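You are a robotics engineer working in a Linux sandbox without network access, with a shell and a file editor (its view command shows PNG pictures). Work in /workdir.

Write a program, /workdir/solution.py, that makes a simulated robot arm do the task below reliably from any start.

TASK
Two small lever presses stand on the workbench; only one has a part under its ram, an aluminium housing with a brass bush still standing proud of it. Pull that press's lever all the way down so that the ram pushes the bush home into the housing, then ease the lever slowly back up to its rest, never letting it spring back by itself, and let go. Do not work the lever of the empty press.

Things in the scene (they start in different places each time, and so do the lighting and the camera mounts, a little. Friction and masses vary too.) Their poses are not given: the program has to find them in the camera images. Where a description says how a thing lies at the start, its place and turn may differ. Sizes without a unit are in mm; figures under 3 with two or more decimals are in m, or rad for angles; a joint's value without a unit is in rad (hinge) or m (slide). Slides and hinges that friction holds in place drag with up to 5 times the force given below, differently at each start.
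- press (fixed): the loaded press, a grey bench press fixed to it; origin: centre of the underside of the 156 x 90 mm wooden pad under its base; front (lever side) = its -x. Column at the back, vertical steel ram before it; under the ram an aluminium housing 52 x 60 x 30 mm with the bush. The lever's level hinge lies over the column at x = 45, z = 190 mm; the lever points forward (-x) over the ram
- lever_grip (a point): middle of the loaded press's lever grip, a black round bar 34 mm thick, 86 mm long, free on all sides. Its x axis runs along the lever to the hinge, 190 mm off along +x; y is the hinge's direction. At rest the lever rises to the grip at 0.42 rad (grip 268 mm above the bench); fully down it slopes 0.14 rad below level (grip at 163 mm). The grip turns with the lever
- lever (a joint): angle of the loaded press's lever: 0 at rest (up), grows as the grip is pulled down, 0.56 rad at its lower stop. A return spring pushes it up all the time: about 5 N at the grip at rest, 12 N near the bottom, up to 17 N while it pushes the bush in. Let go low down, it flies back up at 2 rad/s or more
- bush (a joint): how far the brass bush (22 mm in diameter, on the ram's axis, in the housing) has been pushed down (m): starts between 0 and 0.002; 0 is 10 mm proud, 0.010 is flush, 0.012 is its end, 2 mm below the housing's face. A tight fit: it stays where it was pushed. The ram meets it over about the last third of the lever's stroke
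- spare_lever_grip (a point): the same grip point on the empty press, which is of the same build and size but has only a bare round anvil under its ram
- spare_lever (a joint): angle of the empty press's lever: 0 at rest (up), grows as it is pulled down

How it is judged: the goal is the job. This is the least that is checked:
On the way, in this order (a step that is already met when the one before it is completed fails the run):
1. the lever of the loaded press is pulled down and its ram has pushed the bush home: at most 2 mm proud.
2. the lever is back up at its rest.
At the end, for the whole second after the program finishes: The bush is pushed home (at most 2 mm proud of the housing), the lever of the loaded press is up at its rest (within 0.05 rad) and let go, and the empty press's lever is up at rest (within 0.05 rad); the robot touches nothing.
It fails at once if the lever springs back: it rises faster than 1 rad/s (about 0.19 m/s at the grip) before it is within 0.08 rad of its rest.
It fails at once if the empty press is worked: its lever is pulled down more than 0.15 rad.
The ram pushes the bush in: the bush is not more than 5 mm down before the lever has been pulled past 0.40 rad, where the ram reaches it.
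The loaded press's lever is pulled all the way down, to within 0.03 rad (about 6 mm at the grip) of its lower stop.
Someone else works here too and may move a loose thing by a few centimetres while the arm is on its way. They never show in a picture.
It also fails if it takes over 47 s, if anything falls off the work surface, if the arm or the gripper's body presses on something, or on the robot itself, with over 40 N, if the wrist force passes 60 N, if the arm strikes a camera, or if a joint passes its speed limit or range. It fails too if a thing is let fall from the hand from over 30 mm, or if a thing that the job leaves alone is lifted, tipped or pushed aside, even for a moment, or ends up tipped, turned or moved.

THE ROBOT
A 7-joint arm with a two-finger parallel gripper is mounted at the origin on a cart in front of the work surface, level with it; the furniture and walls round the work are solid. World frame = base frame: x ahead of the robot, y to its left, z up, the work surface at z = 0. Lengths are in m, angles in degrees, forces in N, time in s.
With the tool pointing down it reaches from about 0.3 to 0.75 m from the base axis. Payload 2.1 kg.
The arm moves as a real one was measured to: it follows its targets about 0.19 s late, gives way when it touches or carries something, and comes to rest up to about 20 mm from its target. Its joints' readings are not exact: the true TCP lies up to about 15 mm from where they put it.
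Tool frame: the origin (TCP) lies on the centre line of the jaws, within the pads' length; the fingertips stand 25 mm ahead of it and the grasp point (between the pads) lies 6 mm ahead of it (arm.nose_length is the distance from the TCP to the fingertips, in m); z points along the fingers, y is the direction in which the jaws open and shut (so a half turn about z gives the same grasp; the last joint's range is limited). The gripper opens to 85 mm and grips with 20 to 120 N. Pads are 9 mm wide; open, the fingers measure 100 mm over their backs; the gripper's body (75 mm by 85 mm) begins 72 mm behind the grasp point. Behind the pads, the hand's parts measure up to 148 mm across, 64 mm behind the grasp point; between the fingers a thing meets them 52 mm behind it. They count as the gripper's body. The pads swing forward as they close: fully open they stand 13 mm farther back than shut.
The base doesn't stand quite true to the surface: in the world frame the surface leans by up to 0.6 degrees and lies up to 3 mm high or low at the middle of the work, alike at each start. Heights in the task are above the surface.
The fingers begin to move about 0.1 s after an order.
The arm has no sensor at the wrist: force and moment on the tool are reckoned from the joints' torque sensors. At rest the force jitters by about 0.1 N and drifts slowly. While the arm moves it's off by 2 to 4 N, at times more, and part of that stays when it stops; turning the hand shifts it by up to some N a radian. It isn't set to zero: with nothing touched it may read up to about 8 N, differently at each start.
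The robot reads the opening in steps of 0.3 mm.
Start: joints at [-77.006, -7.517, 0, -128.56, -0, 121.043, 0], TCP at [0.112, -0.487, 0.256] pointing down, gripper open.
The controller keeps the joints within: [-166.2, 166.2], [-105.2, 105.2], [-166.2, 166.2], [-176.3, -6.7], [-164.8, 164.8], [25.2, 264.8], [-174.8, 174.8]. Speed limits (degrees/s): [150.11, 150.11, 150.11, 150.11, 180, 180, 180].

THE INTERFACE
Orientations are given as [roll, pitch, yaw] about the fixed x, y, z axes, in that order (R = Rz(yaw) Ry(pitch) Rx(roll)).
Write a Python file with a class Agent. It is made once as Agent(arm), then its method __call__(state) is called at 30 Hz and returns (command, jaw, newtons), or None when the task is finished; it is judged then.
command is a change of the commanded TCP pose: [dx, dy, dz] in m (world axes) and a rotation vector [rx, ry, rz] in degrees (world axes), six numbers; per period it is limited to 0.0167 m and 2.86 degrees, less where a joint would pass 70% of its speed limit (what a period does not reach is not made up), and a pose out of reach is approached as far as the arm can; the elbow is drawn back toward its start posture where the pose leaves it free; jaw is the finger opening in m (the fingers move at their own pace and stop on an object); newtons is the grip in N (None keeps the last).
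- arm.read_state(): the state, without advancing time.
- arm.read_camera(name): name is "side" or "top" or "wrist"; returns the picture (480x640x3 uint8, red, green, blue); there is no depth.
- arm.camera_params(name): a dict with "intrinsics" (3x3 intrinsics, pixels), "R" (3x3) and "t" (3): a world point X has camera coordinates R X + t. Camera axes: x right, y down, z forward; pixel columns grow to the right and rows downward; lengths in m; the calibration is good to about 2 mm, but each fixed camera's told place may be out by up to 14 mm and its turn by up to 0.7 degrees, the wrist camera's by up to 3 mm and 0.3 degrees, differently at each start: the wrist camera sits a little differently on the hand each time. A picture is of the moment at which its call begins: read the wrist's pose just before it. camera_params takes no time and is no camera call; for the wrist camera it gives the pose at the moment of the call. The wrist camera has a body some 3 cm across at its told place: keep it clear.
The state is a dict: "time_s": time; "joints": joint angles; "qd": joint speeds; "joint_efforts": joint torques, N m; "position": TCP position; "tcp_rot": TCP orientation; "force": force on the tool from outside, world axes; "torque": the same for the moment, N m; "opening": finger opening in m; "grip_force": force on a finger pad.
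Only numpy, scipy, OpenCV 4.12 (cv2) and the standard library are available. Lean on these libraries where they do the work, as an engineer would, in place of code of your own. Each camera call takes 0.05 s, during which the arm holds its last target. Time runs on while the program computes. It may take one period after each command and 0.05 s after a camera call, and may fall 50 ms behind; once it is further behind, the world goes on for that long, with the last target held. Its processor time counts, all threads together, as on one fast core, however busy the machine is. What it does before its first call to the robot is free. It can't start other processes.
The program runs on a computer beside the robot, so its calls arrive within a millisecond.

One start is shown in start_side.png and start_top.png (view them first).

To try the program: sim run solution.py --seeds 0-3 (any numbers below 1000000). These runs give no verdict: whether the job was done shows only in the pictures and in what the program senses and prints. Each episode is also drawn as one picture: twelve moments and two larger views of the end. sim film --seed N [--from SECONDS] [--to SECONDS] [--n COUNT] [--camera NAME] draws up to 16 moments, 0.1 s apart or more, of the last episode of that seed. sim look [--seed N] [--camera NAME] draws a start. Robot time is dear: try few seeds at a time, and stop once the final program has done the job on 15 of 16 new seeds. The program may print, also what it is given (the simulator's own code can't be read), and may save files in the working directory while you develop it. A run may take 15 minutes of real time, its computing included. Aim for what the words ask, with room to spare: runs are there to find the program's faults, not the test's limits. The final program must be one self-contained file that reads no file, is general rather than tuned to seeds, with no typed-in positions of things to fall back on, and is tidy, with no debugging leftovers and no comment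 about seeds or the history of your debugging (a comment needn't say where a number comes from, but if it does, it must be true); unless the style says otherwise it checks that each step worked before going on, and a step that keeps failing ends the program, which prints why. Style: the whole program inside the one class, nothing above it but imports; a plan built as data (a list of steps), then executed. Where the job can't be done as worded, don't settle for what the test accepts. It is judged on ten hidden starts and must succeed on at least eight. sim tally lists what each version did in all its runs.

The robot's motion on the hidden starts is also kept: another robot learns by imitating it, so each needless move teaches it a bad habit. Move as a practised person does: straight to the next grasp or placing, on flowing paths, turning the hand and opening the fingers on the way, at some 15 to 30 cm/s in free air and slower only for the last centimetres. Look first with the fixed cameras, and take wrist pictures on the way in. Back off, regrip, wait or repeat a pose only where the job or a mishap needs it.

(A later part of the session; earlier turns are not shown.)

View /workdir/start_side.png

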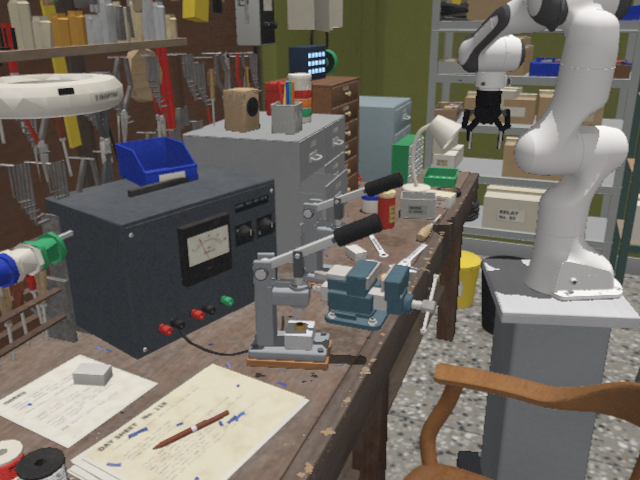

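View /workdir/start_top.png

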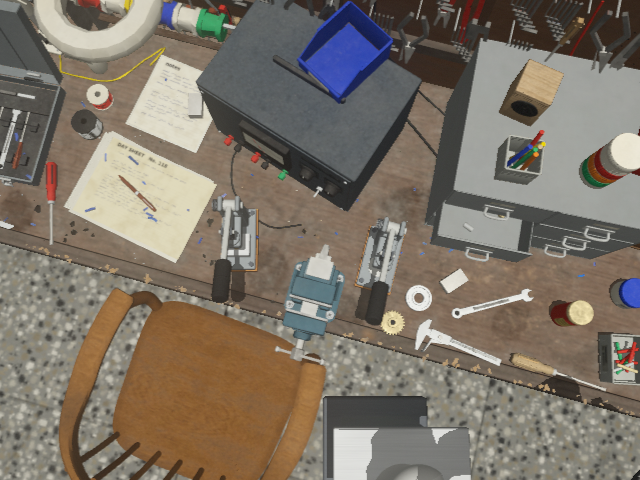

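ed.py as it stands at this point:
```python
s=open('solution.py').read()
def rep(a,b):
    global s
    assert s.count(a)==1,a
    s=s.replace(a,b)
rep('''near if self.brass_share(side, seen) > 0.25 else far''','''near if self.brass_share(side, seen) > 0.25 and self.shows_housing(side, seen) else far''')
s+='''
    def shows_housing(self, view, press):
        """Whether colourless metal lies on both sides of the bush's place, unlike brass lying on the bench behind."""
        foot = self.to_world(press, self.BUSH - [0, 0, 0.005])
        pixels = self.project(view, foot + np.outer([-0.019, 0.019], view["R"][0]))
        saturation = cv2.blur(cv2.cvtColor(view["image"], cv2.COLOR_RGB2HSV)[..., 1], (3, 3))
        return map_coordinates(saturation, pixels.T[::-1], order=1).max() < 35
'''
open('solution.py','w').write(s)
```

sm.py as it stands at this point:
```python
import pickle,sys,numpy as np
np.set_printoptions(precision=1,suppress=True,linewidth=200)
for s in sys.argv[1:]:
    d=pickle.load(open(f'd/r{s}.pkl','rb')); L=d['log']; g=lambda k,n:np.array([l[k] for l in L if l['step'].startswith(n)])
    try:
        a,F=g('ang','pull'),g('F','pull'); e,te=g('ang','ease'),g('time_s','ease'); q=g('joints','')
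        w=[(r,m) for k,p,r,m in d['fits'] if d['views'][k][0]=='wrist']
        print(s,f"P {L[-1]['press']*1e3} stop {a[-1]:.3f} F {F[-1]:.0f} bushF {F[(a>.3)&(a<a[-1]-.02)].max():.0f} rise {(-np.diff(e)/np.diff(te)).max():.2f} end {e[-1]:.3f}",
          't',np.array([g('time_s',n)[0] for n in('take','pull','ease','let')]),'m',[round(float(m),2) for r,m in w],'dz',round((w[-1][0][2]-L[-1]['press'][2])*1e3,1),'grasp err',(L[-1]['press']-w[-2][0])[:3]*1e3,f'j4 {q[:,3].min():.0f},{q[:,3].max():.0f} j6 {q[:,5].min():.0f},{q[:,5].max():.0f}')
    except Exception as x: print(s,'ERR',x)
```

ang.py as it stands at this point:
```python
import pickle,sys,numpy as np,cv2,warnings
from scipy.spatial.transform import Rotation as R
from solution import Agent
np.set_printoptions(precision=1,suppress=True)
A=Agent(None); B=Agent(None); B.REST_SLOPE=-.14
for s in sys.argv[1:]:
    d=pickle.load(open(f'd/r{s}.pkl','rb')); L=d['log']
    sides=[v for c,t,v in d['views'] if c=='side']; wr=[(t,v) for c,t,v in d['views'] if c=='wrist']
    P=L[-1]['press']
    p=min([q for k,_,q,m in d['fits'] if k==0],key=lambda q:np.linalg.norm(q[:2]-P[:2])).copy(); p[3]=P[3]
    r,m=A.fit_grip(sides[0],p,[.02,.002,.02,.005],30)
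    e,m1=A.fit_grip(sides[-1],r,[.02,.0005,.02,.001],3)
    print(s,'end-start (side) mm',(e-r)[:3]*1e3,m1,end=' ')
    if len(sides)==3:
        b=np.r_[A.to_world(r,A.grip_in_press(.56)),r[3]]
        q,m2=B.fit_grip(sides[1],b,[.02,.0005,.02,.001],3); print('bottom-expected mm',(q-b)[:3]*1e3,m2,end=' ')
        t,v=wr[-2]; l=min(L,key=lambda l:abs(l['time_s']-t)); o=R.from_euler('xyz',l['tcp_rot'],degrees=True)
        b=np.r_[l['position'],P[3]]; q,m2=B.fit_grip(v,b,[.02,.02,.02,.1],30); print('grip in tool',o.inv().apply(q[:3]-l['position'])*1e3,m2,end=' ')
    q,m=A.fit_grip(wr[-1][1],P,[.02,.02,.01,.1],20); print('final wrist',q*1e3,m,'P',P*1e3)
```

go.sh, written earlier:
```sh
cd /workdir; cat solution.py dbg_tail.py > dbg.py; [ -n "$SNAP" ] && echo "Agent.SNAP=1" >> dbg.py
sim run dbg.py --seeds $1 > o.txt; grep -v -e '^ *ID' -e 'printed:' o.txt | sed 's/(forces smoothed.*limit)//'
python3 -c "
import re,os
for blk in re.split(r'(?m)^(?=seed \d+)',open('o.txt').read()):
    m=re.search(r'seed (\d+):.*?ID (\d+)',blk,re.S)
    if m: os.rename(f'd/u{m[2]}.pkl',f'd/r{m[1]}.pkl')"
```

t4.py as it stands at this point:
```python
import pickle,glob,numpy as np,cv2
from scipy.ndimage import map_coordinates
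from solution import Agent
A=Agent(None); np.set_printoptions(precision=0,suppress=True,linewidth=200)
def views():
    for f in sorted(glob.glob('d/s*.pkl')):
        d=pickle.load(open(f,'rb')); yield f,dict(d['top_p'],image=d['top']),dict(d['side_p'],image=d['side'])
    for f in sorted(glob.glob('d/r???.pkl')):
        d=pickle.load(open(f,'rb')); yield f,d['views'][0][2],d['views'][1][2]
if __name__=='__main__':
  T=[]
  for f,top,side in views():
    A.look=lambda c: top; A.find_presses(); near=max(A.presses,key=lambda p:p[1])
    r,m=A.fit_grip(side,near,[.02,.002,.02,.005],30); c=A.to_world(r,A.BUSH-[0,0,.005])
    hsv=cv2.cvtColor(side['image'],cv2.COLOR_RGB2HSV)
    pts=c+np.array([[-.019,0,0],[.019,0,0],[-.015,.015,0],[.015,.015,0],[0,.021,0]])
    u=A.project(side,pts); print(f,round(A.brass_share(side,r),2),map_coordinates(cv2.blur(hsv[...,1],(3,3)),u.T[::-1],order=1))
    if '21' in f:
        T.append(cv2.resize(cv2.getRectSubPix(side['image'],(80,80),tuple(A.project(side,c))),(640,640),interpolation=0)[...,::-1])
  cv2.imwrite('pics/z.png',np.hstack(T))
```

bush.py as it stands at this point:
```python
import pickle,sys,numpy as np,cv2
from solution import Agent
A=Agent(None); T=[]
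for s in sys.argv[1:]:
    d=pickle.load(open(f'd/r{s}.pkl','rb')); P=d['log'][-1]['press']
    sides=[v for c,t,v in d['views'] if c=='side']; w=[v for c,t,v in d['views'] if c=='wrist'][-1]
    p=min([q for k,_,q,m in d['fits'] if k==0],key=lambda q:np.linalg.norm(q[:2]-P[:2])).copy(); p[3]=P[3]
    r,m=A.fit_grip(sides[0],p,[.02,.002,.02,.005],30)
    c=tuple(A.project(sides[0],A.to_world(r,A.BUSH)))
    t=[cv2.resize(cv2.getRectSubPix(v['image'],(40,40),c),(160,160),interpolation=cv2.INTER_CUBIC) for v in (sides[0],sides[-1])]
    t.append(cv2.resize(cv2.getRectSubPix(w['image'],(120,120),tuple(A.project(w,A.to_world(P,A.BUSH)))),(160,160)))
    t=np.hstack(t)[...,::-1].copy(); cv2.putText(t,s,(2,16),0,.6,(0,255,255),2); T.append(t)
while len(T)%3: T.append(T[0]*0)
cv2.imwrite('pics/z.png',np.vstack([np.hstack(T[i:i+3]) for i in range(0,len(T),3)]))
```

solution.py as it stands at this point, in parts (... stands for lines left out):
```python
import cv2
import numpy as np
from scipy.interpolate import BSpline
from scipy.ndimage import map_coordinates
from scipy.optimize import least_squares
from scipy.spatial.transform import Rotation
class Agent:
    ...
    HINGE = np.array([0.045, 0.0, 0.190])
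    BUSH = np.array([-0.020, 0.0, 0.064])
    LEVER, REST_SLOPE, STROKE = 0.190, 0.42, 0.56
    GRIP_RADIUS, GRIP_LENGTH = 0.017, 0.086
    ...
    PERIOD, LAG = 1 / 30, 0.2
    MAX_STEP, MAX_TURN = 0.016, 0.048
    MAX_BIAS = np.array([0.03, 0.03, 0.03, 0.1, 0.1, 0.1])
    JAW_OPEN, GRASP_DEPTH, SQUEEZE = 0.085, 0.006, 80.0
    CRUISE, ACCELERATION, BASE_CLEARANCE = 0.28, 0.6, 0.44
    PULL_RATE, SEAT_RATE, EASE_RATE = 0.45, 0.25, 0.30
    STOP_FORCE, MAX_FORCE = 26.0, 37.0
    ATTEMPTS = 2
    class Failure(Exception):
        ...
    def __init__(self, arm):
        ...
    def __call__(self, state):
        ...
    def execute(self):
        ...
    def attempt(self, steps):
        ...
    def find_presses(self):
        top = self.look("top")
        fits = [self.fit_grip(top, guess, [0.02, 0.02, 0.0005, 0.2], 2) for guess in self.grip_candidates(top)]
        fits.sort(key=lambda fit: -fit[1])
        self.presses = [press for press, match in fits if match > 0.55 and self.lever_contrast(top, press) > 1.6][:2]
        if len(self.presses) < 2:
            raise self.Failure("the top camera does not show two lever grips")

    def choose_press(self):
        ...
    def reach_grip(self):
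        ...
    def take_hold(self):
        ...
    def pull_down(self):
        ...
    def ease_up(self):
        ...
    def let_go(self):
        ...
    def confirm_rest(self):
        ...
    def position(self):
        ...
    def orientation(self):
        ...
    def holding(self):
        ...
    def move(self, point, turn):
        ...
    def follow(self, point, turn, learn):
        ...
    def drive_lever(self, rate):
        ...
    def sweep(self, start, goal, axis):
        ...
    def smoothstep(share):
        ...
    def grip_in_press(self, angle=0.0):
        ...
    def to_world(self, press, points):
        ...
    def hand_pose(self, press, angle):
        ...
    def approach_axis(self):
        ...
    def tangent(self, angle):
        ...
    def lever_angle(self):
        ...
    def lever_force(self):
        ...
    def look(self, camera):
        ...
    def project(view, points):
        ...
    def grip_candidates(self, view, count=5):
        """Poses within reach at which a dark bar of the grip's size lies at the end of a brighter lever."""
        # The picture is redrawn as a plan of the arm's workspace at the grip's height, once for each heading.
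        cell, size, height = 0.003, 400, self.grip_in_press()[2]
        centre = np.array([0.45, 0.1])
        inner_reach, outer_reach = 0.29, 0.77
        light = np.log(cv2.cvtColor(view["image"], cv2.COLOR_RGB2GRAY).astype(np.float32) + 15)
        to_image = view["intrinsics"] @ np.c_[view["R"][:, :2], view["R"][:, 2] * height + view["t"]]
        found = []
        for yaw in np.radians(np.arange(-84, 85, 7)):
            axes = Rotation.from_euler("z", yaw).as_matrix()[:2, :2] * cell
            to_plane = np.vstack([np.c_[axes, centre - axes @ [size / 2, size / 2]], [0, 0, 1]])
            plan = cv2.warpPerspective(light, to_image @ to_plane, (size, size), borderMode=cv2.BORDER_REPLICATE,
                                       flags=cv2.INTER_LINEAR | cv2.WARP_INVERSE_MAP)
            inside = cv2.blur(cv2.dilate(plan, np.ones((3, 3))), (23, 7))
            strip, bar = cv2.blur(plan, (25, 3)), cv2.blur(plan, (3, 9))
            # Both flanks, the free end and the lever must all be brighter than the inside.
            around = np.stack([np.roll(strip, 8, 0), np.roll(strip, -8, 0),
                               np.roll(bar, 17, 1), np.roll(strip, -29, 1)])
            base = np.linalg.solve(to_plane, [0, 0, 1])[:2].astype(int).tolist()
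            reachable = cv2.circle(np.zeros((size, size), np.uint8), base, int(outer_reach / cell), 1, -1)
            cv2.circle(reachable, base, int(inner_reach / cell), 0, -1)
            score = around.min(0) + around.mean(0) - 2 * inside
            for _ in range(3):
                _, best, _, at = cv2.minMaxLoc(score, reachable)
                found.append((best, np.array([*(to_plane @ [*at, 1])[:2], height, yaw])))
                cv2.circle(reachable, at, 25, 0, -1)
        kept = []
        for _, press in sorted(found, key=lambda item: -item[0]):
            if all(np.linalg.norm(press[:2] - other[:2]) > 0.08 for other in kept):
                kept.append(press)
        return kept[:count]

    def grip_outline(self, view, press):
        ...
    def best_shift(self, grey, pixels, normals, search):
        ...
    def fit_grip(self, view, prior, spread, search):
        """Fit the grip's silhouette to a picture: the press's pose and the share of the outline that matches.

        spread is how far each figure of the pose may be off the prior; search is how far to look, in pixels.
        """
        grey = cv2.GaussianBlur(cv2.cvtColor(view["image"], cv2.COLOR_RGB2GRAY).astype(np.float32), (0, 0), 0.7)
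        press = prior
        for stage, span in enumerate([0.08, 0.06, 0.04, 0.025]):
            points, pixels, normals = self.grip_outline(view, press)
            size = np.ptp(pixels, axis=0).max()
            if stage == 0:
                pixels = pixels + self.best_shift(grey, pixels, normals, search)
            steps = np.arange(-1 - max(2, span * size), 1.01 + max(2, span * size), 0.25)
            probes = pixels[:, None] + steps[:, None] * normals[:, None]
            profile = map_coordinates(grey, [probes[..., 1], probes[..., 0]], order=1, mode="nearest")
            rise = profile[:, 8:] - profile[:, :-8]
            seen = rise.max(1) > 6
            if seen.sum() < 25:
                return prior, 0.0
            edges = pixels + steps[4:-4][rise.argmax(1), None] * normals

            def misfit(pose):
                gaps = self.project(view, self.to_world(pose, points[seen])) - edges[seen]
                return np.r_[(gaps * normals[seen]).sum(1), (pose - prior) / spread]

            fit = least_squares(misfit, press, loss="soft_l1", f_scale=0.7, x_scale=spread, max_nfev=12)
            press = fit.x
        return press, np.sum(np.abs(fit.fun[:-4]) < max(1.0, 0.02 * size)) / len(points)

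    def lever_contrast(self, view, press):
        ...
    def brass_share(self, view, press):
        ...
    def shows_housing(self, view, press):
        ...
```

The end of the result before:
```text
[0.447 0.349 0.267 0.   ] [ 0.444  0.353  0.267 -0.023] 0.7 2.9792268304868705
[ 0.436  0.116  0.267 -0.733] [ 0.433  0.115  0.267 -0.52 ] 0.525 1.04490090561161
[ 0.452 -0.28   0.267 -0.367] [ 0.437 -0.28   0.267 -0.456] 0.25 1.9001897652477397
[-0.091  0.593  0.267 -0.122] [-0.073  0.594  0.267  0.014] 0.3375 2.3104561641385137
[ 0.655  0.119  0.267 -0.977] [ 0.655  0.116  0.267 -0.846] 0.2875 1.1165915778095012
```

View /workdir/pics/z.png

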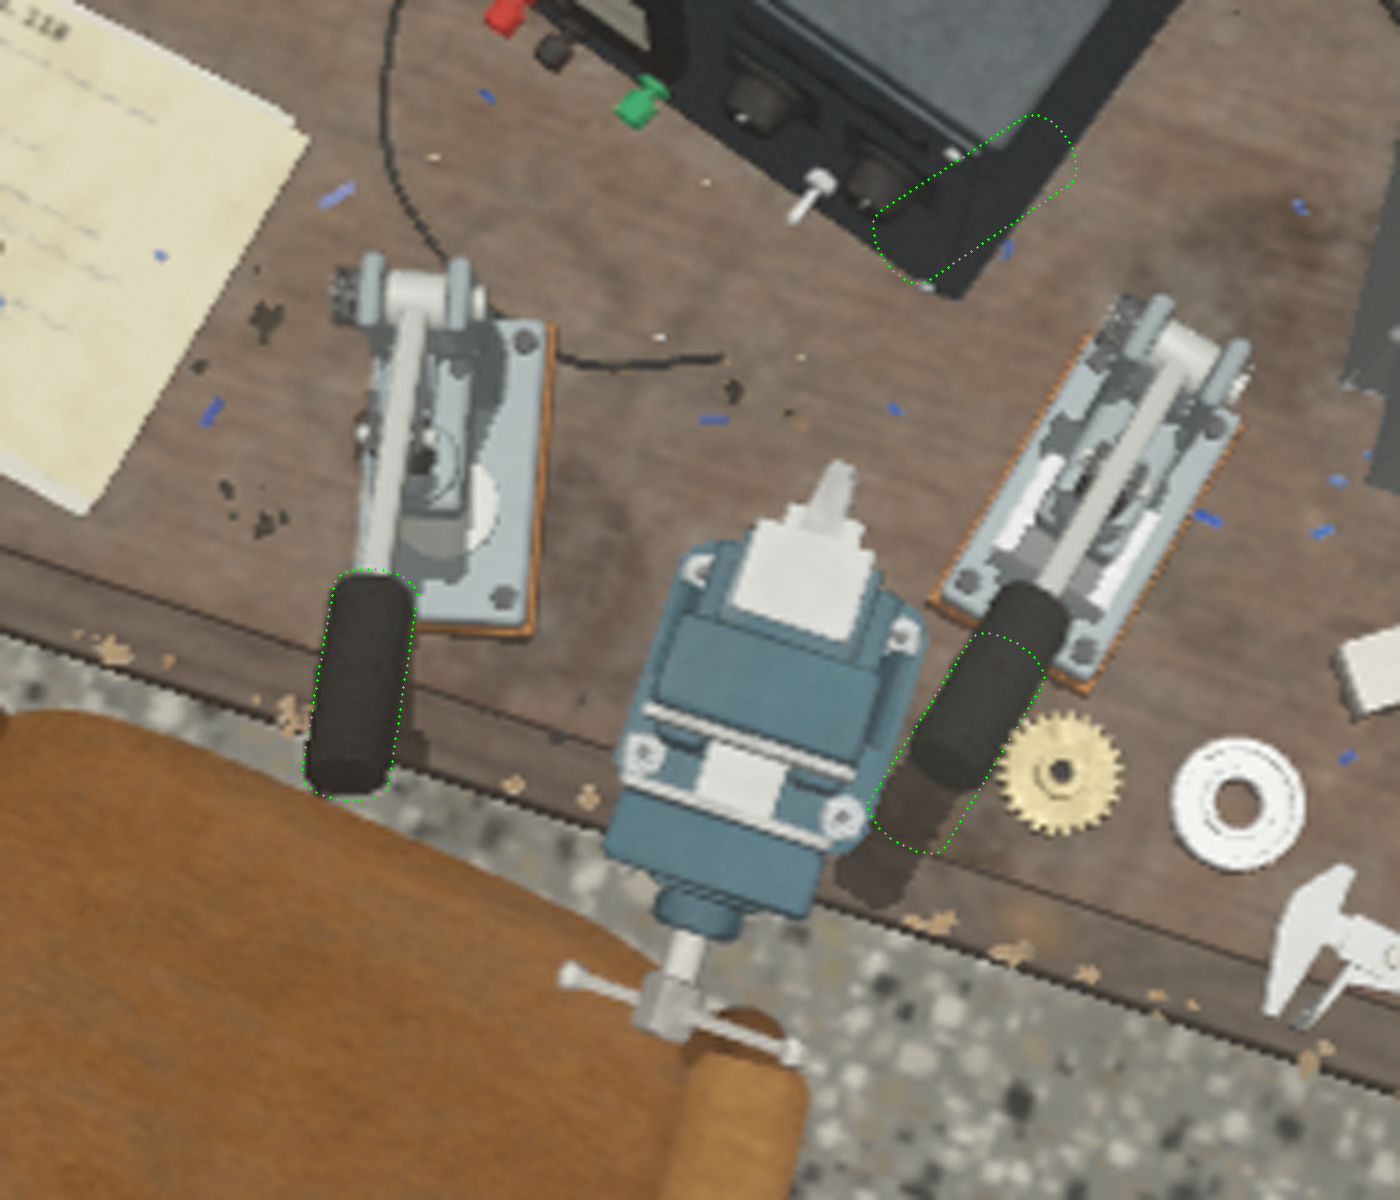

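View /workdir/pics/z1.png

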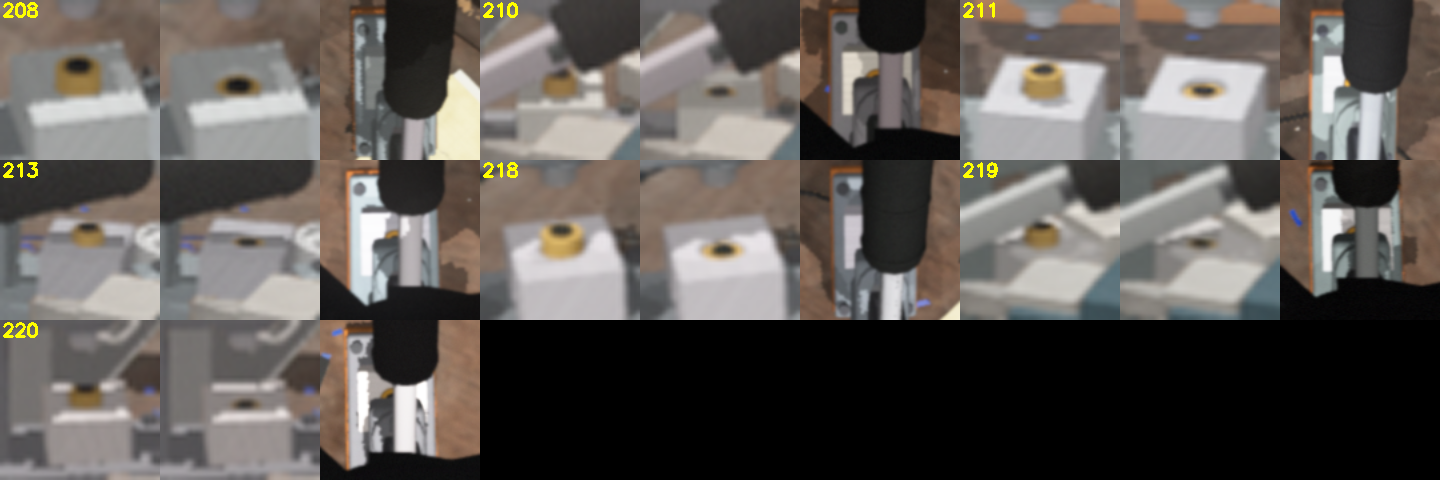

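```bash
cd /workdir; mkdir -p tops; for s in $(seq 300 379); do f=$(sim look --seed $s --camera top | sed 's/picture: //'); mv $f tops/$s.png; done; ls tops | wc -l
cp solution.py old.py
cat > ed.py <<'E'
s=open('solution.py').read()
a=s.index("            inside = cv2.blur"); b=s.index("            base = np.linalg")
s=s[:a]+'''            # Both flanks and the lever from its root on must be brighter than the inside. The free end counts
            # for less, since the grip's shadow may lie there.
            strip, bar = cv2.blur(plan, (25, 3)), cv2.blur(plan, (3, 7))
            inside = np.maximum(cv2.blur(cv2.dilate(plan, np.ones((3, 3))), (23, 7)), np.roll(bar, -11, 1))
            flanks = np.minimum(np.roll(strip, 8, 0), np.roll(strip, -8, 0))
            lever = np.minimum(np.roll(cv2.blur(plan, (3, 3)), -17, 1), np.roll(strip, -29, 1))
            score = np.minimum(flanks, lever) + lever + 0.3 * np.roll(bar, 17, 1) - 2.3 * inside
'''+s[b:]
s=s.replace("            score = around.min(0) + around.mean(0) - 2 * inside\n","")
open('solution.py','w').write(s)
E
python3 ed.py
cat > t5.py <<'E'
import pickle,glob,numpy as np,cv2,sys,importlib
from multiprocessing import Pool
A=importlib.import_module(sys.argv[1]).Agent(None); cv2.setNumThreads(1)
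P=pickle.load(open('d/s1.pkl','rb'))['top_p']
def one(f):
    if f.endswith('png'): top=dict(P,image=cv2.imread(f)[...,::-1].copy())
    else:
        d=pickle.load(open(f,'rb')); top=d['views'][0][2] if 'views' in d else dict(d['top_p'],image=d['top'])
    F=[A.fit_grip(top,p,[.02,.02,.0005,.2],2) for p in A.grip_candidates(top)]
    return f,[(round(float(m),2),round(float(A.lever_contrast(top,p)),2),i,p) for i,(p,m) in enumerate(F)]
R=Pool(4).map(one,sorted(glob.glob('tops/*.png')+glob.glob('d/s*.pkl')+glob.glob('d/r???.pkl')))
G=[];D=[]
for f,F in R:
    ok=sorted([x for x in F if x[0]>.55 and x[1]>1.6],key=lambda x:-x[0]); G+=ok[:2]; D+=[x[0] for x in F if x[1]>1.6 and not any(x is o for o in ok[:2])]
    if len(ok)!=2 or ok[1][0]<.68: print(f,[x[:2] for x in F])
print(len(R),'match min',sorted(x[0] for x in G)[:8],'contrast min',sorted(x[1] for x in G)[:4],'ranks',np.bincount([x[2] for x in G]),'decoys',sorted(D)[-5:])
Q=np.array([x[3] for x in G]); r=np.hypot(Q[:,0],Q[:,1]); print('r',r.min(),r.max(),'yaw',Q[:,3].min(),Q[:,3].max())
E
export OMP_NUM_THREADS=1 OPENBLAS_NUM_THREADS=1; python3 t5.py old; python3 t5.py solution
```

```text
80
d/r209.pkl [(0.7, 2.98), (0.53, 1.04), (0.25, 1.9), (0.34, 2.31), (0.29, 1.12)]
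d/r213.pkl [(0.94, 2.99), (0.86, 2.82), (0.25, 2.68), (0.29, 1.76), (0.74, 1.81)]
tops/302.png [(0.62, 3.46), (0.65, 3.47), (0.21, 1.06), (0.19, 2.94), (0.26, 1.53)]
tops/303.png [(0.71, 3.26), (0.88, 2.51), (0.76, 3.23), (0.3, 2.42), (0.16, 2.03)]
tops/304.png [(0.15, 1.14), (0.69, 2.69), (0.62, 2.8), (0.06, 1.13), (0.26, 1.63)]
tops/306.png [(0.8, 2.84), (0.64, 3.06), (0.24, 1.0), (0.45, 1.0), (0.25, 1.76)]
tops/308.png [(0.64, 3.35), (0.7, 3.3), (0.28, 2.02), (0.24, 3.57), (0.75, 0.99)]
tops/309.png [(0.65, 3.18), (0.64, 3.1), (0.39, 2.05), (0.17, 3.57), (0.14, 0.99)]
tops/311.png [(0.64, 2.83), (0.56, 2.75), (0.54, 1.0), (0.3, 1.01), (0.78, 1.39)]
tops/312.png [(0.72, 3.32), (0.62, 3.33), (0.45, 2.86), (0.29, 2.2), (0.28, 0.95)]
tops/313.png [(0.62, 3.5), (0.62, 3.47), (0.31, 1.62), (0.39, 0.96), (0.17, 0.99)]
tops/316.png [(0.61, 3.14), (0.65, 3.0), (0.3, 2.38), (0.38, 1.0), (0.6, 1.13)]
tops/319.png [(0.66, 3.01), (0.65, 3.0), (0.33, 2.06), (0.01, 0.97), (0.31, 2.75)]
tops/321.png [(0.65, 3.65), (0.61, 3.73), (0.04, 0.96), (0.19, 4.08), (0.25, 2.16)]
tops/322.png [(0.12, 1.03), (0.65, 2.68), (0.76, 2.78), (0.25, 2.75), (0.31, 1.55)]
tops/323.png [(0.64, 3.19), (0.61, 3.13), (0.15, 2.34), (0.01, 1.13), (0.28, 2.07)]
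tops/324.png [(0.66, 3.41), (0.62, 3.46), (0.19, 2.53), (0.28, 0.97), (0.78, 1.0)]
tops/326.png [(0.64, 3.71), (0.81, 3.68), (0.46, 2.63), (0.28, 2.13), (0.34, 1.66)]
tops/327.png [(0.59, 3.65), (0.78, 3.65), (0.29, 1.87), (0.19, 1.84), (0.38, 0.98)]
tops/330.png [(0.78, 3.87), (0.68, 3.75), (0.29, 1.25), (0.88, 1.94), (0.44, 3.06)]
tops/331.png [(0.75, 3.27), (0.49, 3.29), (0.26, 1.48), (0.33, 1.05), (0.71, 1.0)]
tops/332.png [(0.64, 3.0), (0.62, 3.15), (0.45, 2.3), (0.74, 1.0), (0.25, 1.81)]
tops/333.png [(0.38, 0.86), (0.8, 2.56), (0.65, 2.54), (0.39, 0.89), (0.23, 1.28)]
tops/334.png [(0.78, 2.58), (0.71, 2.66), (0.76, 1.91), (0.76, 1.0), (0.42, 2.09)]
tops/336.png [(0.61, 3.33), (0.66, 3.27), (0.46, 3.17), (0.17, 1.0), (0.29, 2.04)]
tops/337.png [(0.65, 3.27), (0.28, 2.37), (0.01, 1.06), (0.66, 2.61), (0.16, 1.1)]
tops/342.png [(0.78, 3.44), (0.62, 3.43), (0.2, 2.08), (0.19, 3.32), (0.28, 2.4)]
tops/343.png [(0.6, 3.24), (0.56, 3.29), (0.34, 2.81), (0.51, 0.95), (0.33, 2.43)]
tops/350.png [(0.62, 3.61), (0.68, 3.55), (0.15, 0.99), (0.3, 2.07), (0.16, 3.19)]
tops/352.png [(0.39, 2.35), (0.62, 2.97), (0.65, 2.89), (0.31, 2.13), (0.26, 1.93)]
tops/353.png [(0.65, 3.49), (0.72, 3.52), (0.41, 1.02), (0.4, 1.13), (0.33, 1.58)]
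tops/361.png [(0.64, 3.7), (0.72, 3.63), (0.29, 2.33), (0.01, 1.01), (0.3, 1.66)]
tops/364.png [(0.84, 3.57), (0.94, 3.49), (0.7, 1.92), (0.0, 2.96), (0.28, 2.42)]
tops/365.png [(0.7, 3.19), (0.64, 2.47), (0.79, 0.98), (0.4, 0.99), (0.39, 0.93)]
tops/366.png [(0.64, 3.45), (0.65, 3.46), (0.01, 0.99), (0.4, 1.0), (0.69, 1.51)]
tops/368.png [(0.49, 1.46), (0.66, 3.36), (0.23, 0.99), (0.06, 0.99), (0.76, 1.01)]
tops/370.png [(0.76, 3.12), (0.62, 3.15), (0.04, 0.99), (0.36, 1.26), (0.26, 1.1)]
tops/371.png [(0.61, 3.62), (0.38, 2.5), (0.57, 3.62), (0.19, 2.64), (0.38, 0.98)]
tops/379.png [(0.71, 2.9), (0.64, 2.66), (0.84, 1.39), (0.39, 0.9), (0.54, 1.55)]
116 match min [0.56, 0.56, 0.57, 0.59, 0.6, 0.61, 0.61, 0.61] contrast min [1.91, 1.94, 2.33, 2.36] ranks [101  99  21   7   1] decoys [0.68, 0.7, 0.71, 0.71, 0.74]
r 0.3802771777455165 0.7094643212151606 yaw -0.7692952418267722 1.568434193153797
d/r201.pkl [(0.81, 3.36), (0.88, 3.4), (0.14, 2.57), (0.76, 3.71), (0.17, 2.61)]
tops/302.png [(0.6, 3.47), (0.64, 3.47), (0.44, 3.13), (0.38, 1.72), (0.19, 2.44)]
tops/304.png [(0.76, 2.69), (0.64, 2.8), (0.19, 1.6), (0.17, 1.42), (0.04, 0.94)]
tops/305.png [(0.68, 3.5), (0.65, 3.44), (0.24, 1.43), (0.24, 2.52), (0.25, 2.94)]
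tops/306.png [(0.8, 2.84), (0.65, 3.06), (0.28, 4.34), (0.17, 1.87), (0.35, 1.0)]
tops/308.png [(0.64, 3.35), (0.72, 3.3), (0.29, 1.44), (0.19, 2.23), (0.2, 2.8)]
tops/309.png [(0.64, 3.1), (0.65, 3.18), (0.39, 2.05), (0.28, 2.27), (0.36, 2.94)]
tops/311.png [(0.65, 2.83), (0.6, 2.75), (0.5, 2.25), (0.29, 2.43), (0.42, 1.3)]
tops/313.png [(0.62, 3.5), (0.62, 3.47), (0.23, 2.17), (0.15, 1.49), (0.39, 0.96)]
tops/316.png [(0.62, 3.14), (0.65, 3.0), (0.41, 2.74), (0.0, 2.25), (0.0, 2.17)]
tops/317.png [(0.7, 2.79), (0.74, 2.52), (0.72, 3.71), (0.42, 0.82), (0.23, 2.95)]
tops/319.png [(0.66, 3.01), (0.65, 3.0), (0.21, 2.26), (0.25, 2.1), (0.72, 1.51)]
tops/321.png [(0.66, 3.65), (0.61, 3.73), (0.25, 2.23), (0.19, 4.08), (0.19, 0.68)]
tops/322.png [(0.65, 2.68), (0.76, 2.78), (0.14, 1.04), (0.33, 5.12), (0.25, 2.79)]
tops/323.png [(0.64, 3.19), (0.61, 3.13), (0.29, 2.32), (0.33, 1.17), (0.09, 1.12)]
tops/324.png [(0.66, 3.41), (0.62, 3.46), (0.4, 1.53), (0.21, 2.76), (0.23, 2.66)]
tops/326.png [(0.65, 3.71), (0.81, 3.68), (0.46, 2.63), (0.0, 2.58), (0.0, 2.58)]
tops/327.png [(0.6, 3.65), (0.78, 3.65), (0.3, 1.3), (0.46, 2.16), (0.25, 2.37)]
tops/331.png [(0.75, 3.27), (0.53, 3.29), (0.26, 1.26), (0.26, 2.06), (0.01, 1.0)]
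tops/332.png [(0.66, 2.99), (0.64, 3.15), (0.45, 2.3), (0.0, 2.11), (0.0, 2.29)]
tops/336.png [(0.47, 3.17), (0.64, 3.32), (0.66, 3.28), (0.0, 3.26), (0.0, 3.15)]
tops/337.png [(0.65, 3.27), (0.24, 2.38), (0.64, 2.61), (0.01, 1.07), (0.0, 1.93)]
tops/339.png [(0.7, 2.71), (0.66, 2.85), (0.17, 2.12), (0.17, 1.85), (0.12, 2.93)]
tops/341.png [(0.64, 2.63), (0.81, 2.35), (0.11, 1.25), (0.15, 1.74), (0.17, 1.68)]
tops/342.png [(0.78, 3.43), (0.62, 3.43), (0.2, 2.08), (0.33, 2.43), (0.66, 1.0)]
tops/343.png [(0.6, 3.24), (0.56, 3.29), (0.2, 2.34), (0.39, 2.52), (0.21, 1.58)]
tops/350.png [(0.62, 3.61), (0.68, 3.55), (0.04, 1.0), (0.38, 1.23), (0.25, 2.33)]
tops/351.png [(0.79, 2.57), (0.66, 2.78), (0.21, 1.88), (0.24, 2.22), (0.26, 0.99)]
tops/352.png [(0.39, 2.35), (0.62, 2.97), (0.65, 2.89), (0.0, 2.29), (0.0, 2.47)]
tops/353.png [(0.65, 3.49), (0.7, 3.52), (0.35, 3.02), (0.36, 1.58), (0.36, 2.83)]
tops/354.png [(0.71, 3.07), (0.64, 2.66), (0.36, 2.57), (0.57, 2.39), (0.28, 1.59)]
tops/355.png [(0.29, 1.95), (0.79, 2.69), (0.64, 2.52), (0.42, 1.15), (0.21, 0.98)]
tops/361.png [(0.64, 3.7), (0.71, 3.64), (0.23, 2.58), (0.21, 2.62), (0.14, 1.01)]
tops/364.png [(0.84, 3.57), (0.94, 3.49), (0.7, 1.92), (0.2, 1.03), (0.71, 1.5)]
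tops/365.png [(0.7, 3.19), (0.64, 2.47), (0.42, 1.94), (0.19, 2.55), (0.17, 3.56)]
tops/366.png [(0.65, 3.46), (0.62, 3.45), (0.4, 1.0), (0.01, 0.93), (0.25, 2.25)]
tops/368.png [(0.62, 3.4), (0.66, 3.36), (0.33, 1.9), (0.2, 2.76), (0.26, 2.02)]
tops/370.png [(0.78, 3.12), (0.62, 3.15), (0.31, 0.98), (0.19, 1.71), (0.19, 1.17)]
tops/371.png [(0.61, 3.62), (0.57, 3.62), (0.38, 2.5), (0.0, 2.22), (0.0, 2.23)]
tops/376.png [(0.81, 2.53), (0.93, 2.67), (0.71, 3.0), (0.15, 1.81), (0.76, 1.03)]
tops/379.png [(0.74, 2.9), (0.64, 2.66), (0.39, 0.9), (0.38, 1.55), (0.59, 0.95)]
116 match min [0.56, 0.57, 0.6, 0.6, 0.6, 0.6, 0.61, 0.61] contrast min [2.33, 2.35, 2.37, 2.41] ranks [107 106  16   2] decoys [0.57, 0.7, 0.7, 0.71, 0.76]
r 0.38029292713816126 0.7094925721116467 yaw -0.7692952418267722 0.8086153339561007
```

```bash
cd /workdir; cat > t6.py <<'E'
import pickle,numpy as np,cv2
from solution import Agent
A=Agent(None);P=pickle.load(open('d/s1.pkl','rb'))['top_p'];T=[]
for f in ['d/r201.pkl']+[f'tops/{i}.png' for i in (317,354,364,376,331)]:
    top=dict(P,image=cv2.imread(f)[...,::-1].copy()) if 'png' in f else pickle.load(open(f,'rb'))['views'][0][2]
    im=top['image'][...,::-1].copy()
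    for p in A.grip_candidates(top):
        q,m=A.fit_grip(top,p,[.02,.02,.0005,.2],2); c=A.lever_contrast(top,q)
        if m>.5 and c>1.6:
            U=A.grip_outline(top,q)[1]
            for u in U[::2]: cv2.circle(im,tuple(u.round().astype(int).tolist()),0,(0,255,0),-1)
            cv2.putText(im,f'{m:.2f} {c:.1f}',tuple((U.max(0)).astype(int).tolist()),0,.45,(0,255,255),1)
    T.append(im)
cv2.imwrite('pics/z.png',np.vstack([np.hstack(T[:3]),np.hstack(T[3:])]))
E
python3 t6.py
```

View /workdir/pics/z.png

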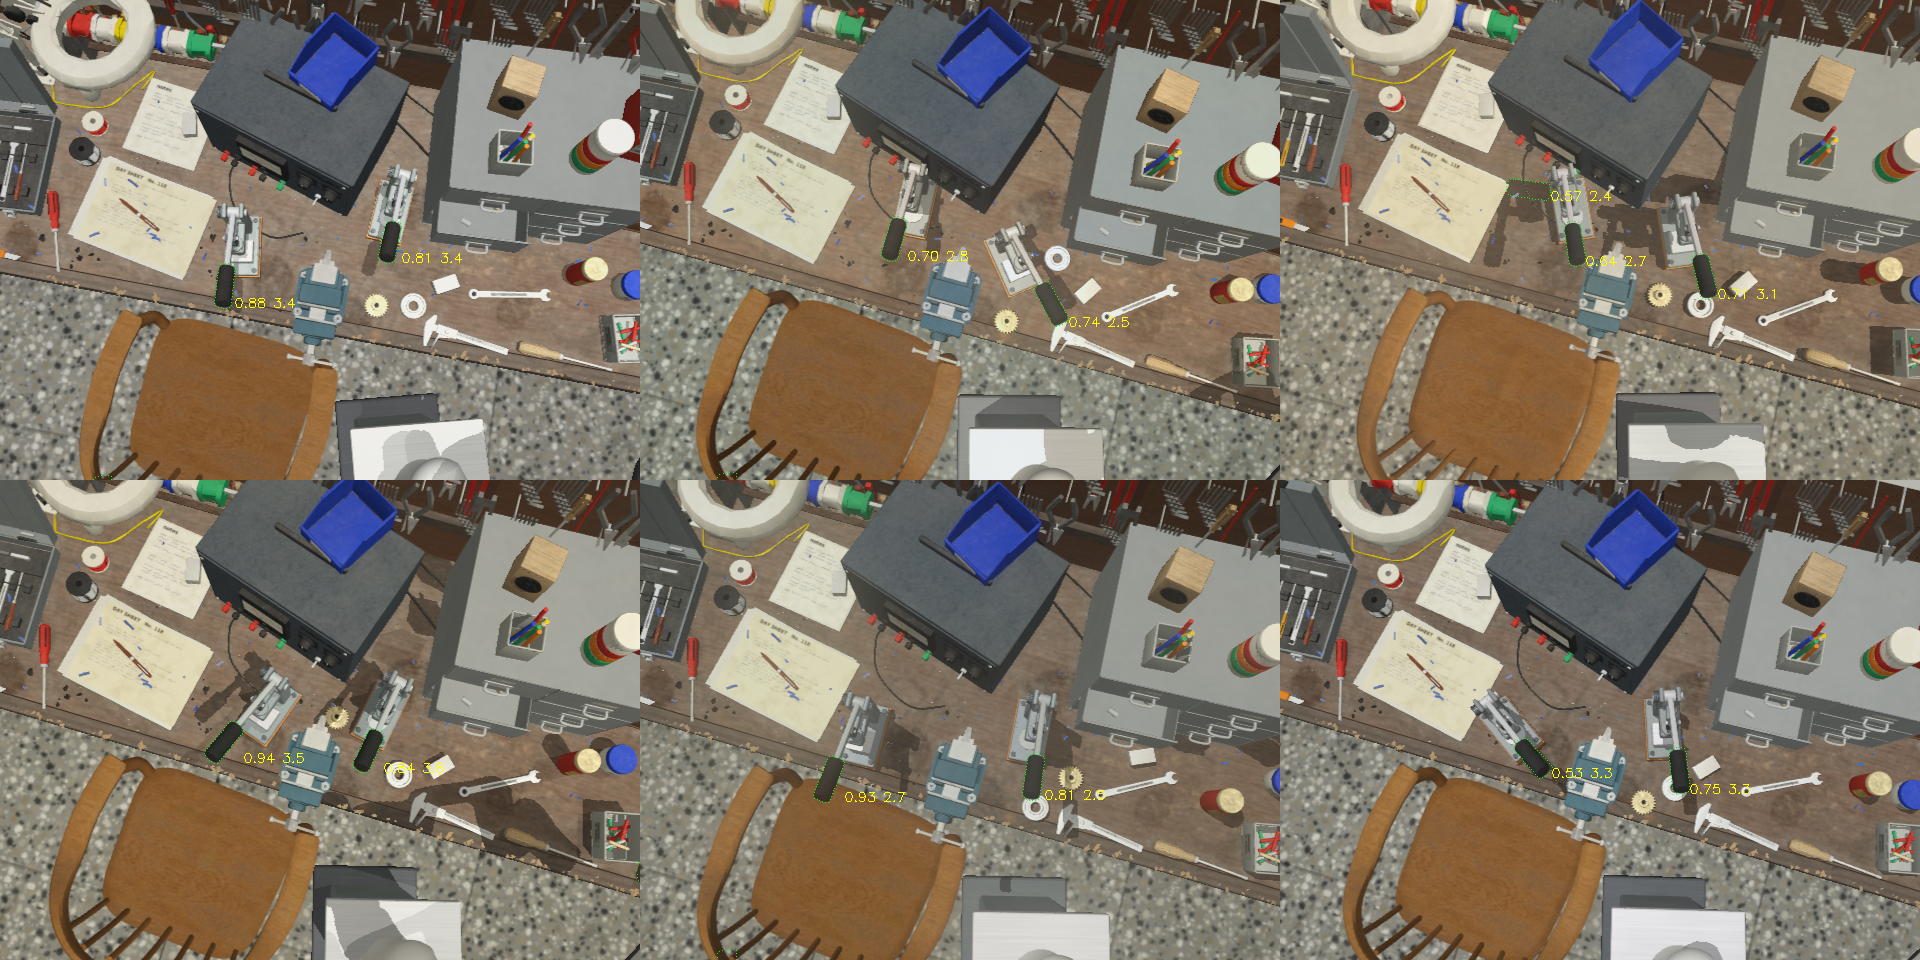

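```bash
cd /workdir; cat > ed.py <<'E'
s=open('solution.py').read()
def rep(a,b):
    global s
    assert s.count(a)==1,a
    s=s.replace(a,b)
rep('''(size, size), borderMode=cv2.BORDER_REPLICATE,
''','''(size, size), borderValue=float(light.mean()),
''')
rep('''            seen = rise.max(1) > 6
''','''            seen = (rise.max(1) > 6) & np.all((pixels > 0) & (pixels < grey.shape[::-1]), axis=1)
''')
rep("max(1.0, 0.02 * size)","max(1.4, 0.02 * size)")
rep("count=5","count=6")
rep("self.lever_contrast(top, press) > 1.6","self.lever_contrast(top, press) > 1.8")
open('solution.py','w').write(s)
E
python3 ed.py; sed -i 's/>1.6/>1.8/g' t5.py; export OMP_NUM_THREADS=1 OPENBLAS_NUM_THREADS=1; python3 t5.py solution
for s in $(seq 380 439); do f=$(sim look --seed $s --camera top | sed 's/picture: //'); mv $f tops/$s.png; done; python3 t5.py solution;  python3 - <<'E'
from t4 import *
for f,top,side in views():
    if '209' in f: side=dict(pickle.load(open(f,'rb'))['views'][-1][2])
    A.look=lambda c: top; A.find_presses(); near=max(A.presses,key=lambda p:p[1])
    r,m=A.fit_grip(side,near,[.02,.002,.02,.005],30); print(f[2:-4],round(m,2),int(A.brass_share(side,r)>.25),int(A.shows_housing(side,r)),end='; ')
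E
```

```text
d/r105.pkl [(0.97, 3.47), (0.96, 3.28), (0.25, 2.61), (0.2, 2.55), (0.24, 2.15), (0.72, 2.1)]
d/r207.pkl [(1.0, 3.73), (1.0, 3.71), (0.57, 3.23), (0.35, 2.25), (0.3, 1.01), (0.45, 2.75)]
d/s212.pkl [(0.91, 2.41), (0.99, 2.58), (0.42, 3.26), (0.75, 1.93), (0.42, 0.93), (0.75, 1.41)]
tops/329.png [(0.84, 2.69), (1.0, 2.58), (0.36, 2.62), (0.44, 1.83), (0.62, 1.96), (0.36, 1.01)]
tops/345.png [(0.86, 3.58), (0.89, 3.51), (0.6, 2.25), (0.39, 1.61), (0.44, 2.86), (0.28, 1.8)]
tops/354.png [(0.84, 3.07), (0.8, 2.66), (0.41, 2.57), (0.66, 2.39), (0.39, 1.59), (0.41, 4.32)]
tops/359.png [(0.99, 3.12), (0.91, 3.13), (0.39, 3.34), (0.34, 3.17), (0.6, 2.18), (0.8, 1.01)]
tops/364.png [(0.94, 3.57), (1.0, 3.49), (0.76, 1.5), (0.2, 1.67), (0.61, 2.78), (0.42, 4.83)]
116 match min [0.69, 0.69, 0.7, 0.7, 0.7, 0.71, 0.71, 0.71] contrast min [2.33, 2.35, 2.37, 2.41] ranks [116 116] decoys [0.61, 0.62, 0.66, 0.72, 0.75]
r 0.38029292713816126 0.7094925721116467 yaw -0.7692952418267722 0.8086153339561007
d/r105.pkl [(0.97, 3.47), (0.96, 3.28), (0.25, 2.61), (0.2, 2.55), (0.24, 2.15), (0.72, 2.1)]
d/r207.pkl [(1.0, 3.73), (1.0, 3.71), (0.57, 3.23), (0.35, 2.25), (0.3, 1.01), (0.45, 2.75)]
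d/s212.pkl [(0.91, 2.41), (0.99, 2.58), (0.42, 3.26), (0.75, 1.93), (0.42, 0.93), (0.75, 1.41)]
tops/329.png [(0.84, 2.69), (1.0, 2.58), (0.36, 2.62), (0.44, 1.83), (0.62, 1.96), (0.36, 1.01)]
tops/345.png [(0.86, 3.58), (0.89, 3.51), (0.6, 2.25), (0.39, 1.61), (0.44, 2.86), (0.28, 1.8)]
tops/354.png [(0.84, 3.07), (0.8, 2.66), (0.41, 2.57), (0.66, 2.39), (0.39, 1.59), (0.41, 4.32)]
tops/359.png [(0.99, 3.12), (0.91, 3.13), (0.39, 3.34), (0.34, 3.17), (0.6, 2.18), (0.8, 1.01)]
tops/364.png [(0.94, 3.57), (1.0, 3.49), (0.76, 1.5), (0.2, 1.67), (0.61, 2.78), (0.42, 4.83)]
tops/382.png [(0.82, 2.94), (0.8, 2.84), (0.56, 2.56), (0.47, 2.36), (0.41, 4.42), (0.25, 1.78)]
tops/390.png [(0.85, 3.36), (0.89, 3.22), (0.57, 2.2), (0.19, 1.97), (0.4, 4.76), (0.8, 0.99)]
tops/391.png [(0.94, 3.76), (0.99, 3.68), (0.65, 2.27), (0.44, 1.68), (0.56, 0.86), (0.24, 1.65)]
tops/394.png [(0.76, 3.38), (0.66, 3.39), (0.3, 2.22), (0.28, 2.29), (0.26, 1.01), (0.26, 4.78)]
tops/400.png [(0.75, 3.3), (0.84, 3.14), (0.38, 2.62), (0.65, 2.61), (0.5, 2.64), (0.26, 2.18)]
tops/430.png [(0.91, 2.8), (0.93, 2.74), (0.61, 1.89), (0.3, 2.49), (0.28, 1.0), (0.26, 2.04)]
tops/434.png [(0.66, 3.09), (0.76, 3.09), (0.54, 2.48), (0.49, 1.49), (0.34, 3.8), (0.0, 1.99)]
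176 match min [0.66, 0.66, 0.69, 0.69, 0.7, 0.7, 0.7, 0.7] contrast min [2.33, 2.34, 2.35, 2.37] ranks [176 176] decoys [0.65, 0.65, 0.66, 0.72, 0.75]
r 0.38029292713816126 0.7094925721116467 yaw -0.7692952418267722 0.9321122329131232
s0 0.94 1 1; s1 0.86 0 0; s10 1.0 1 1; s11 0.98 1 1; s2 0.99 1 1; s212 0.9 0 0; s214 0.85 1 1; s3 0.96 0 0; s4 0.91 1 1; s5 0.9 0 0; s6 1.0 1 1; s7 0.86 0 0; s8 0.81 1 1; s9 0.92 0 0; r100 1.0 1 1; r101 0.88 0 0; r102 0.79 1 1; r103 0.82 0 0; r104 0.96 1 1; r105 0.9 1 1; r200 0.99 1 1; r201 0.91 1 1; r202 0.92 1 1; r203 0.96 1 1; r204 1.0 1 1; r205 0.98 1 1; r206 0.96 1 1; r207 0.94 1 1; r208 0.99 1 1; r209 0.98 0 0; r210 0.99 0 0; r211 0.94 1 1; r213 0.96 0 0; r218 0.95 1 1; r219 0.96 0 0; r220 0.85 0 0;
```

```bash
cd /workdir; sed -i '/fits.sort(key=lambda fit: -fit\[1\])/d; s/count=6/count=4/; s/"""Poses within reach at which a dark bar of the grip.s size lies at the end of a brighter lever."""/"""Poses within reach, best first, where a dark bar of the grip'"'"'s size ends a brighter lever."""/' solution.py; md5sum solution.py; awk 'length>120' solution.py
bash go.sh 221-227 | grep -v -e drawn; bash go.sh 500-504 | grep -v drawn; S="$(seq 221 227) $(seq 500 504)"; python3 sm.py $S; python3 ang.py $S | cut -c1-50; python3 bush.py $S
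```

View /workdir/pics/z.png

```text
da618323f8118f345cf7b9a4d30e1da2  solution.py
seed 221: ran (13.19 s, 0.17 s of it while the program computed)
  peaks : {'wrist_N': 30.22, 'joint_speed': 0.28}
    The lever was pulled to its stop, eased back to rest and let go.
seed 222: ran (11.91 s, 0.12 s of it while the program computed)
  peaks : {'wrist_N': 33.27, 'joint_speed': 0.2}
    The lever was pulled to its stop, eased back to rest and let go.
seed 223: ran (11.97 s, 0.15 s of it while the program computed)
  peaks : {'wrist_N': 30.9, 'joint_speed': 0.25}
    The lever was pulled to its stop, eased back to rest and let go.
seed 224: ran (11.87 s, 0.16 s of it while the program computed)
  peaks : {'wrist_N': 30.46, 'joint_speed': 0.24}
    The lever was pulled to its stop, eased back to rest and let go.
seed 225: ran (13.43 s, 0.15 s of it while the program computed)
  peaks : {'wrist_N': 25.73, 'joint_speed': 0.29}
    The lever was pulled to its stop, eased back to rest and let go.
seed 226: ran (13.51 s, 0.12 s of it while the program computed)
  peaks : {'wrist_N': 31.02, 'joint_speed': 0.37}
    The lever was pulled to its stop, eased back to rest and let go.
seed 227: ran (12.0 s, 0.12 s of it while the program computed)
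  peaks : {'wrist_N': 29.61, 'joint_speed': 0.25}
    The lever was pulled to its stop, eased back to rest and let go.
7 run
seed 500: ran (11.96 s, 0.14 s of it while the program computed)
  peaks : {'wrist_N': 34.03, 'joint_speed': 0.25}
    The lever was pulled to its stop, eased back to rest and let go.
seed 501: ran (13.43 s, 0.15 s of it while the program computed)
  peaks : {'wrist_N': 29.06, 'joint_speed': 0.29}
    The lever was pulled to its stop, eased back to rest and let go.
seed 502: ran (11.77 s, 0.16 s of it while the program computed)
  peaks : {'wrist_N': 30.8, 'joint_speed': 0.25}
    The lever was pulled to its stop, eased back to rest and let go.
seed 503: ran (12.18 s, 0.13 s of it while the program computed)
  peaks : {'wrist_N': 31.06, 'joint_speed': 0.25}
    The lever was pulled to its stop, eased back to rest and let go.
seed 504: ran (12.02 s, 0.1 s of it while the program computed)
  peaks : {'wrist_N': 29.26, 'joint_speed': 0.26}
    The lever was pulled to its stop, eased back to rest and let go.
5 run
221 P [472.2 311.  272.9 482.7] stop 0.553 F 32 bushF 19 rise 0.39 end 0.012 t [ 5.1  5.6  7.7 10.6] m [0.28, 0.99, 0.95, 0.99] dz -3.3 grasp err [0.3 1.5 2.7] j4 -143,-86 j6 81,160
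222 P [478.4 -77.  269.9 584.3] stop 0.571 F 28 bushF 14 rise 0.36 end 0.015 t [3.6 4.1 6.4 9.3] m [0.6, 1.0, 0.97, 0.99] dz 1.0 grasp err [ 0.8 -1.1  0.3] j4 -146,-98 j6 79,144
223 P [493.8   9.  266.9 -46.4] stop 0.552 F 27 bushF 16 rise 0.38 end 0.014 t [3.9 4.4 6.5 9.4] m [0.66, 0.96, 0.97, 0.99] dz -1.3 grasp err [0.5 0.9 0.4] j4 -149,-90 j6 74,152
224 P [ 460.8   50.5  265.9 -134.2] stop 0.549 F 27 bushF 17 rise 0.38 end 0.015 t [3.9 4.4 6.5 9.3] m [0.72, 1.0, 1.0, 0.9] dz 9.7 grasp err [ 0.1 -1.1 -0.4] j4 -152,-95 j6 74,148
225 P [ 500.5  410.5  273.2 -483. ] stop 0.524 F 28 bushF 19 rise 0.32 end 0.012 t [ 5.5  6.   8.  10.9] m [1.0, 1.0, 1.0, 1.0] dz -1.0 grasp err [-1.1 -3.3  1.9] j4 -132,-84 j6 92,132
226 P [457.8 408.8 268.8 348. ] stop 0.538 F 30 bushF 16 rise 0.36 end 0.013 t [ 5.4  5.9  8.  10.9] m [0.54, 0.97, 0.97, 1.0] dz -0.6 grasp err [1.2 0.9 1.6] j4 -136,-87 j6 89,163
227 P [485.2  16.8 268.   -2. ] stop 0.552 F 25 bushF 17 rise 0.39 end 0.016 t [4.1 4.6 6.6 9.4] m [0.55, 0.99, 1.0, 1.0] dz -0.4 grasp err [ 0.  -0.7  1.9] j4 -149,-93 j6 73,148
500 P [453.7  -0.1 268.6  83.4] stop 0.574 F 29 bushF 15 rise 0.39 end 0.013 t [3.8 4.3 6.5 9.4] m [0.6, 0.99, 0.95, 0.97] dz -0.3 grasp err [-1.6  0.   0.7] j4 -155,-93 j6 73,149
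501 P [ 467.1  388.3  272.8 -134.2] stop 0.537 F 30 bushF 18 rise 0.34 end 0.012 t [ 5.3  5.8  8.  10.9] m [0.74, 0.86, 1.0, 0.99] dz -1.2 grasp err [ 0.7 -0.6  2. ] j4 -129,-87 j6 88,145
502 P [462.8 -23.8 266.4 -25.7] stop 0.564 F 27 bushF 16 rise 0.39 end 0.015 t [3.7 4.2 6.3 9.2] m [0.68, 0.99, 0.99, 0.96] dz 0.4 grasp err [-0.1  0.8 -0.4] j4 -153,-93 j6 73,149
503 P [ 491.5   36.9  267.3 -221.1] stop 0.547 F 27 bushF 17 rise 0.38 end 0.016 t [4.2 4.7 6.8 9.6] m [0.53, 0.79, 0.99, 0.99] dz 1.6 grasp err [-0.2 -1.   1.9] j4 -147,-91 j6 73,148
504 P [493.4  42.8 271.  231.8] stop 0.555 F 28 bushF 17 rise 0.39 end 0.014 t [4.1 4.6 6.6 9.4] m [0.42, 0.95, 0.99, 1.0] dz -3.4 grasp err [-1.2  3.6  3.3] j4 -148,-90 j6 74,149
221 end-start (side) mm [-0.1 -0.1 -0.1] 0.875 fin
222 end-start (side) mm [-0.  -0.1 -0.2] 0.9125 fi
223 end-start (side) mm [-0. -0. -0.] 0.925 final 
224 end-start (side) mm [ 0.1 -0.1  0.1] 0.9875 fi
225 end-start (side) mm [-0.1 -0.1  0.1] 1.0 final
226 end-start (side) mm [-0.1 -0.1 -0. ] 1.0 final
227 end-start (side) mm [-0. -0.  0.] 0.925 final 
500 end-start (side) mm [-0.1 -0.  -0.1] 0.9375 fi
501 end-start (side) mm [-0.3 -0.1  0.2] 0.7375 fi
502 end-start (side) mm [-0.3 -0.   0.2] 0.85 fina
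503 end-start (side) mm [ 0.1 -0.  -0.4] 0.9625 fi
504 end-start (side) mm [0.1 0.1 0.1] 0.625 final
```

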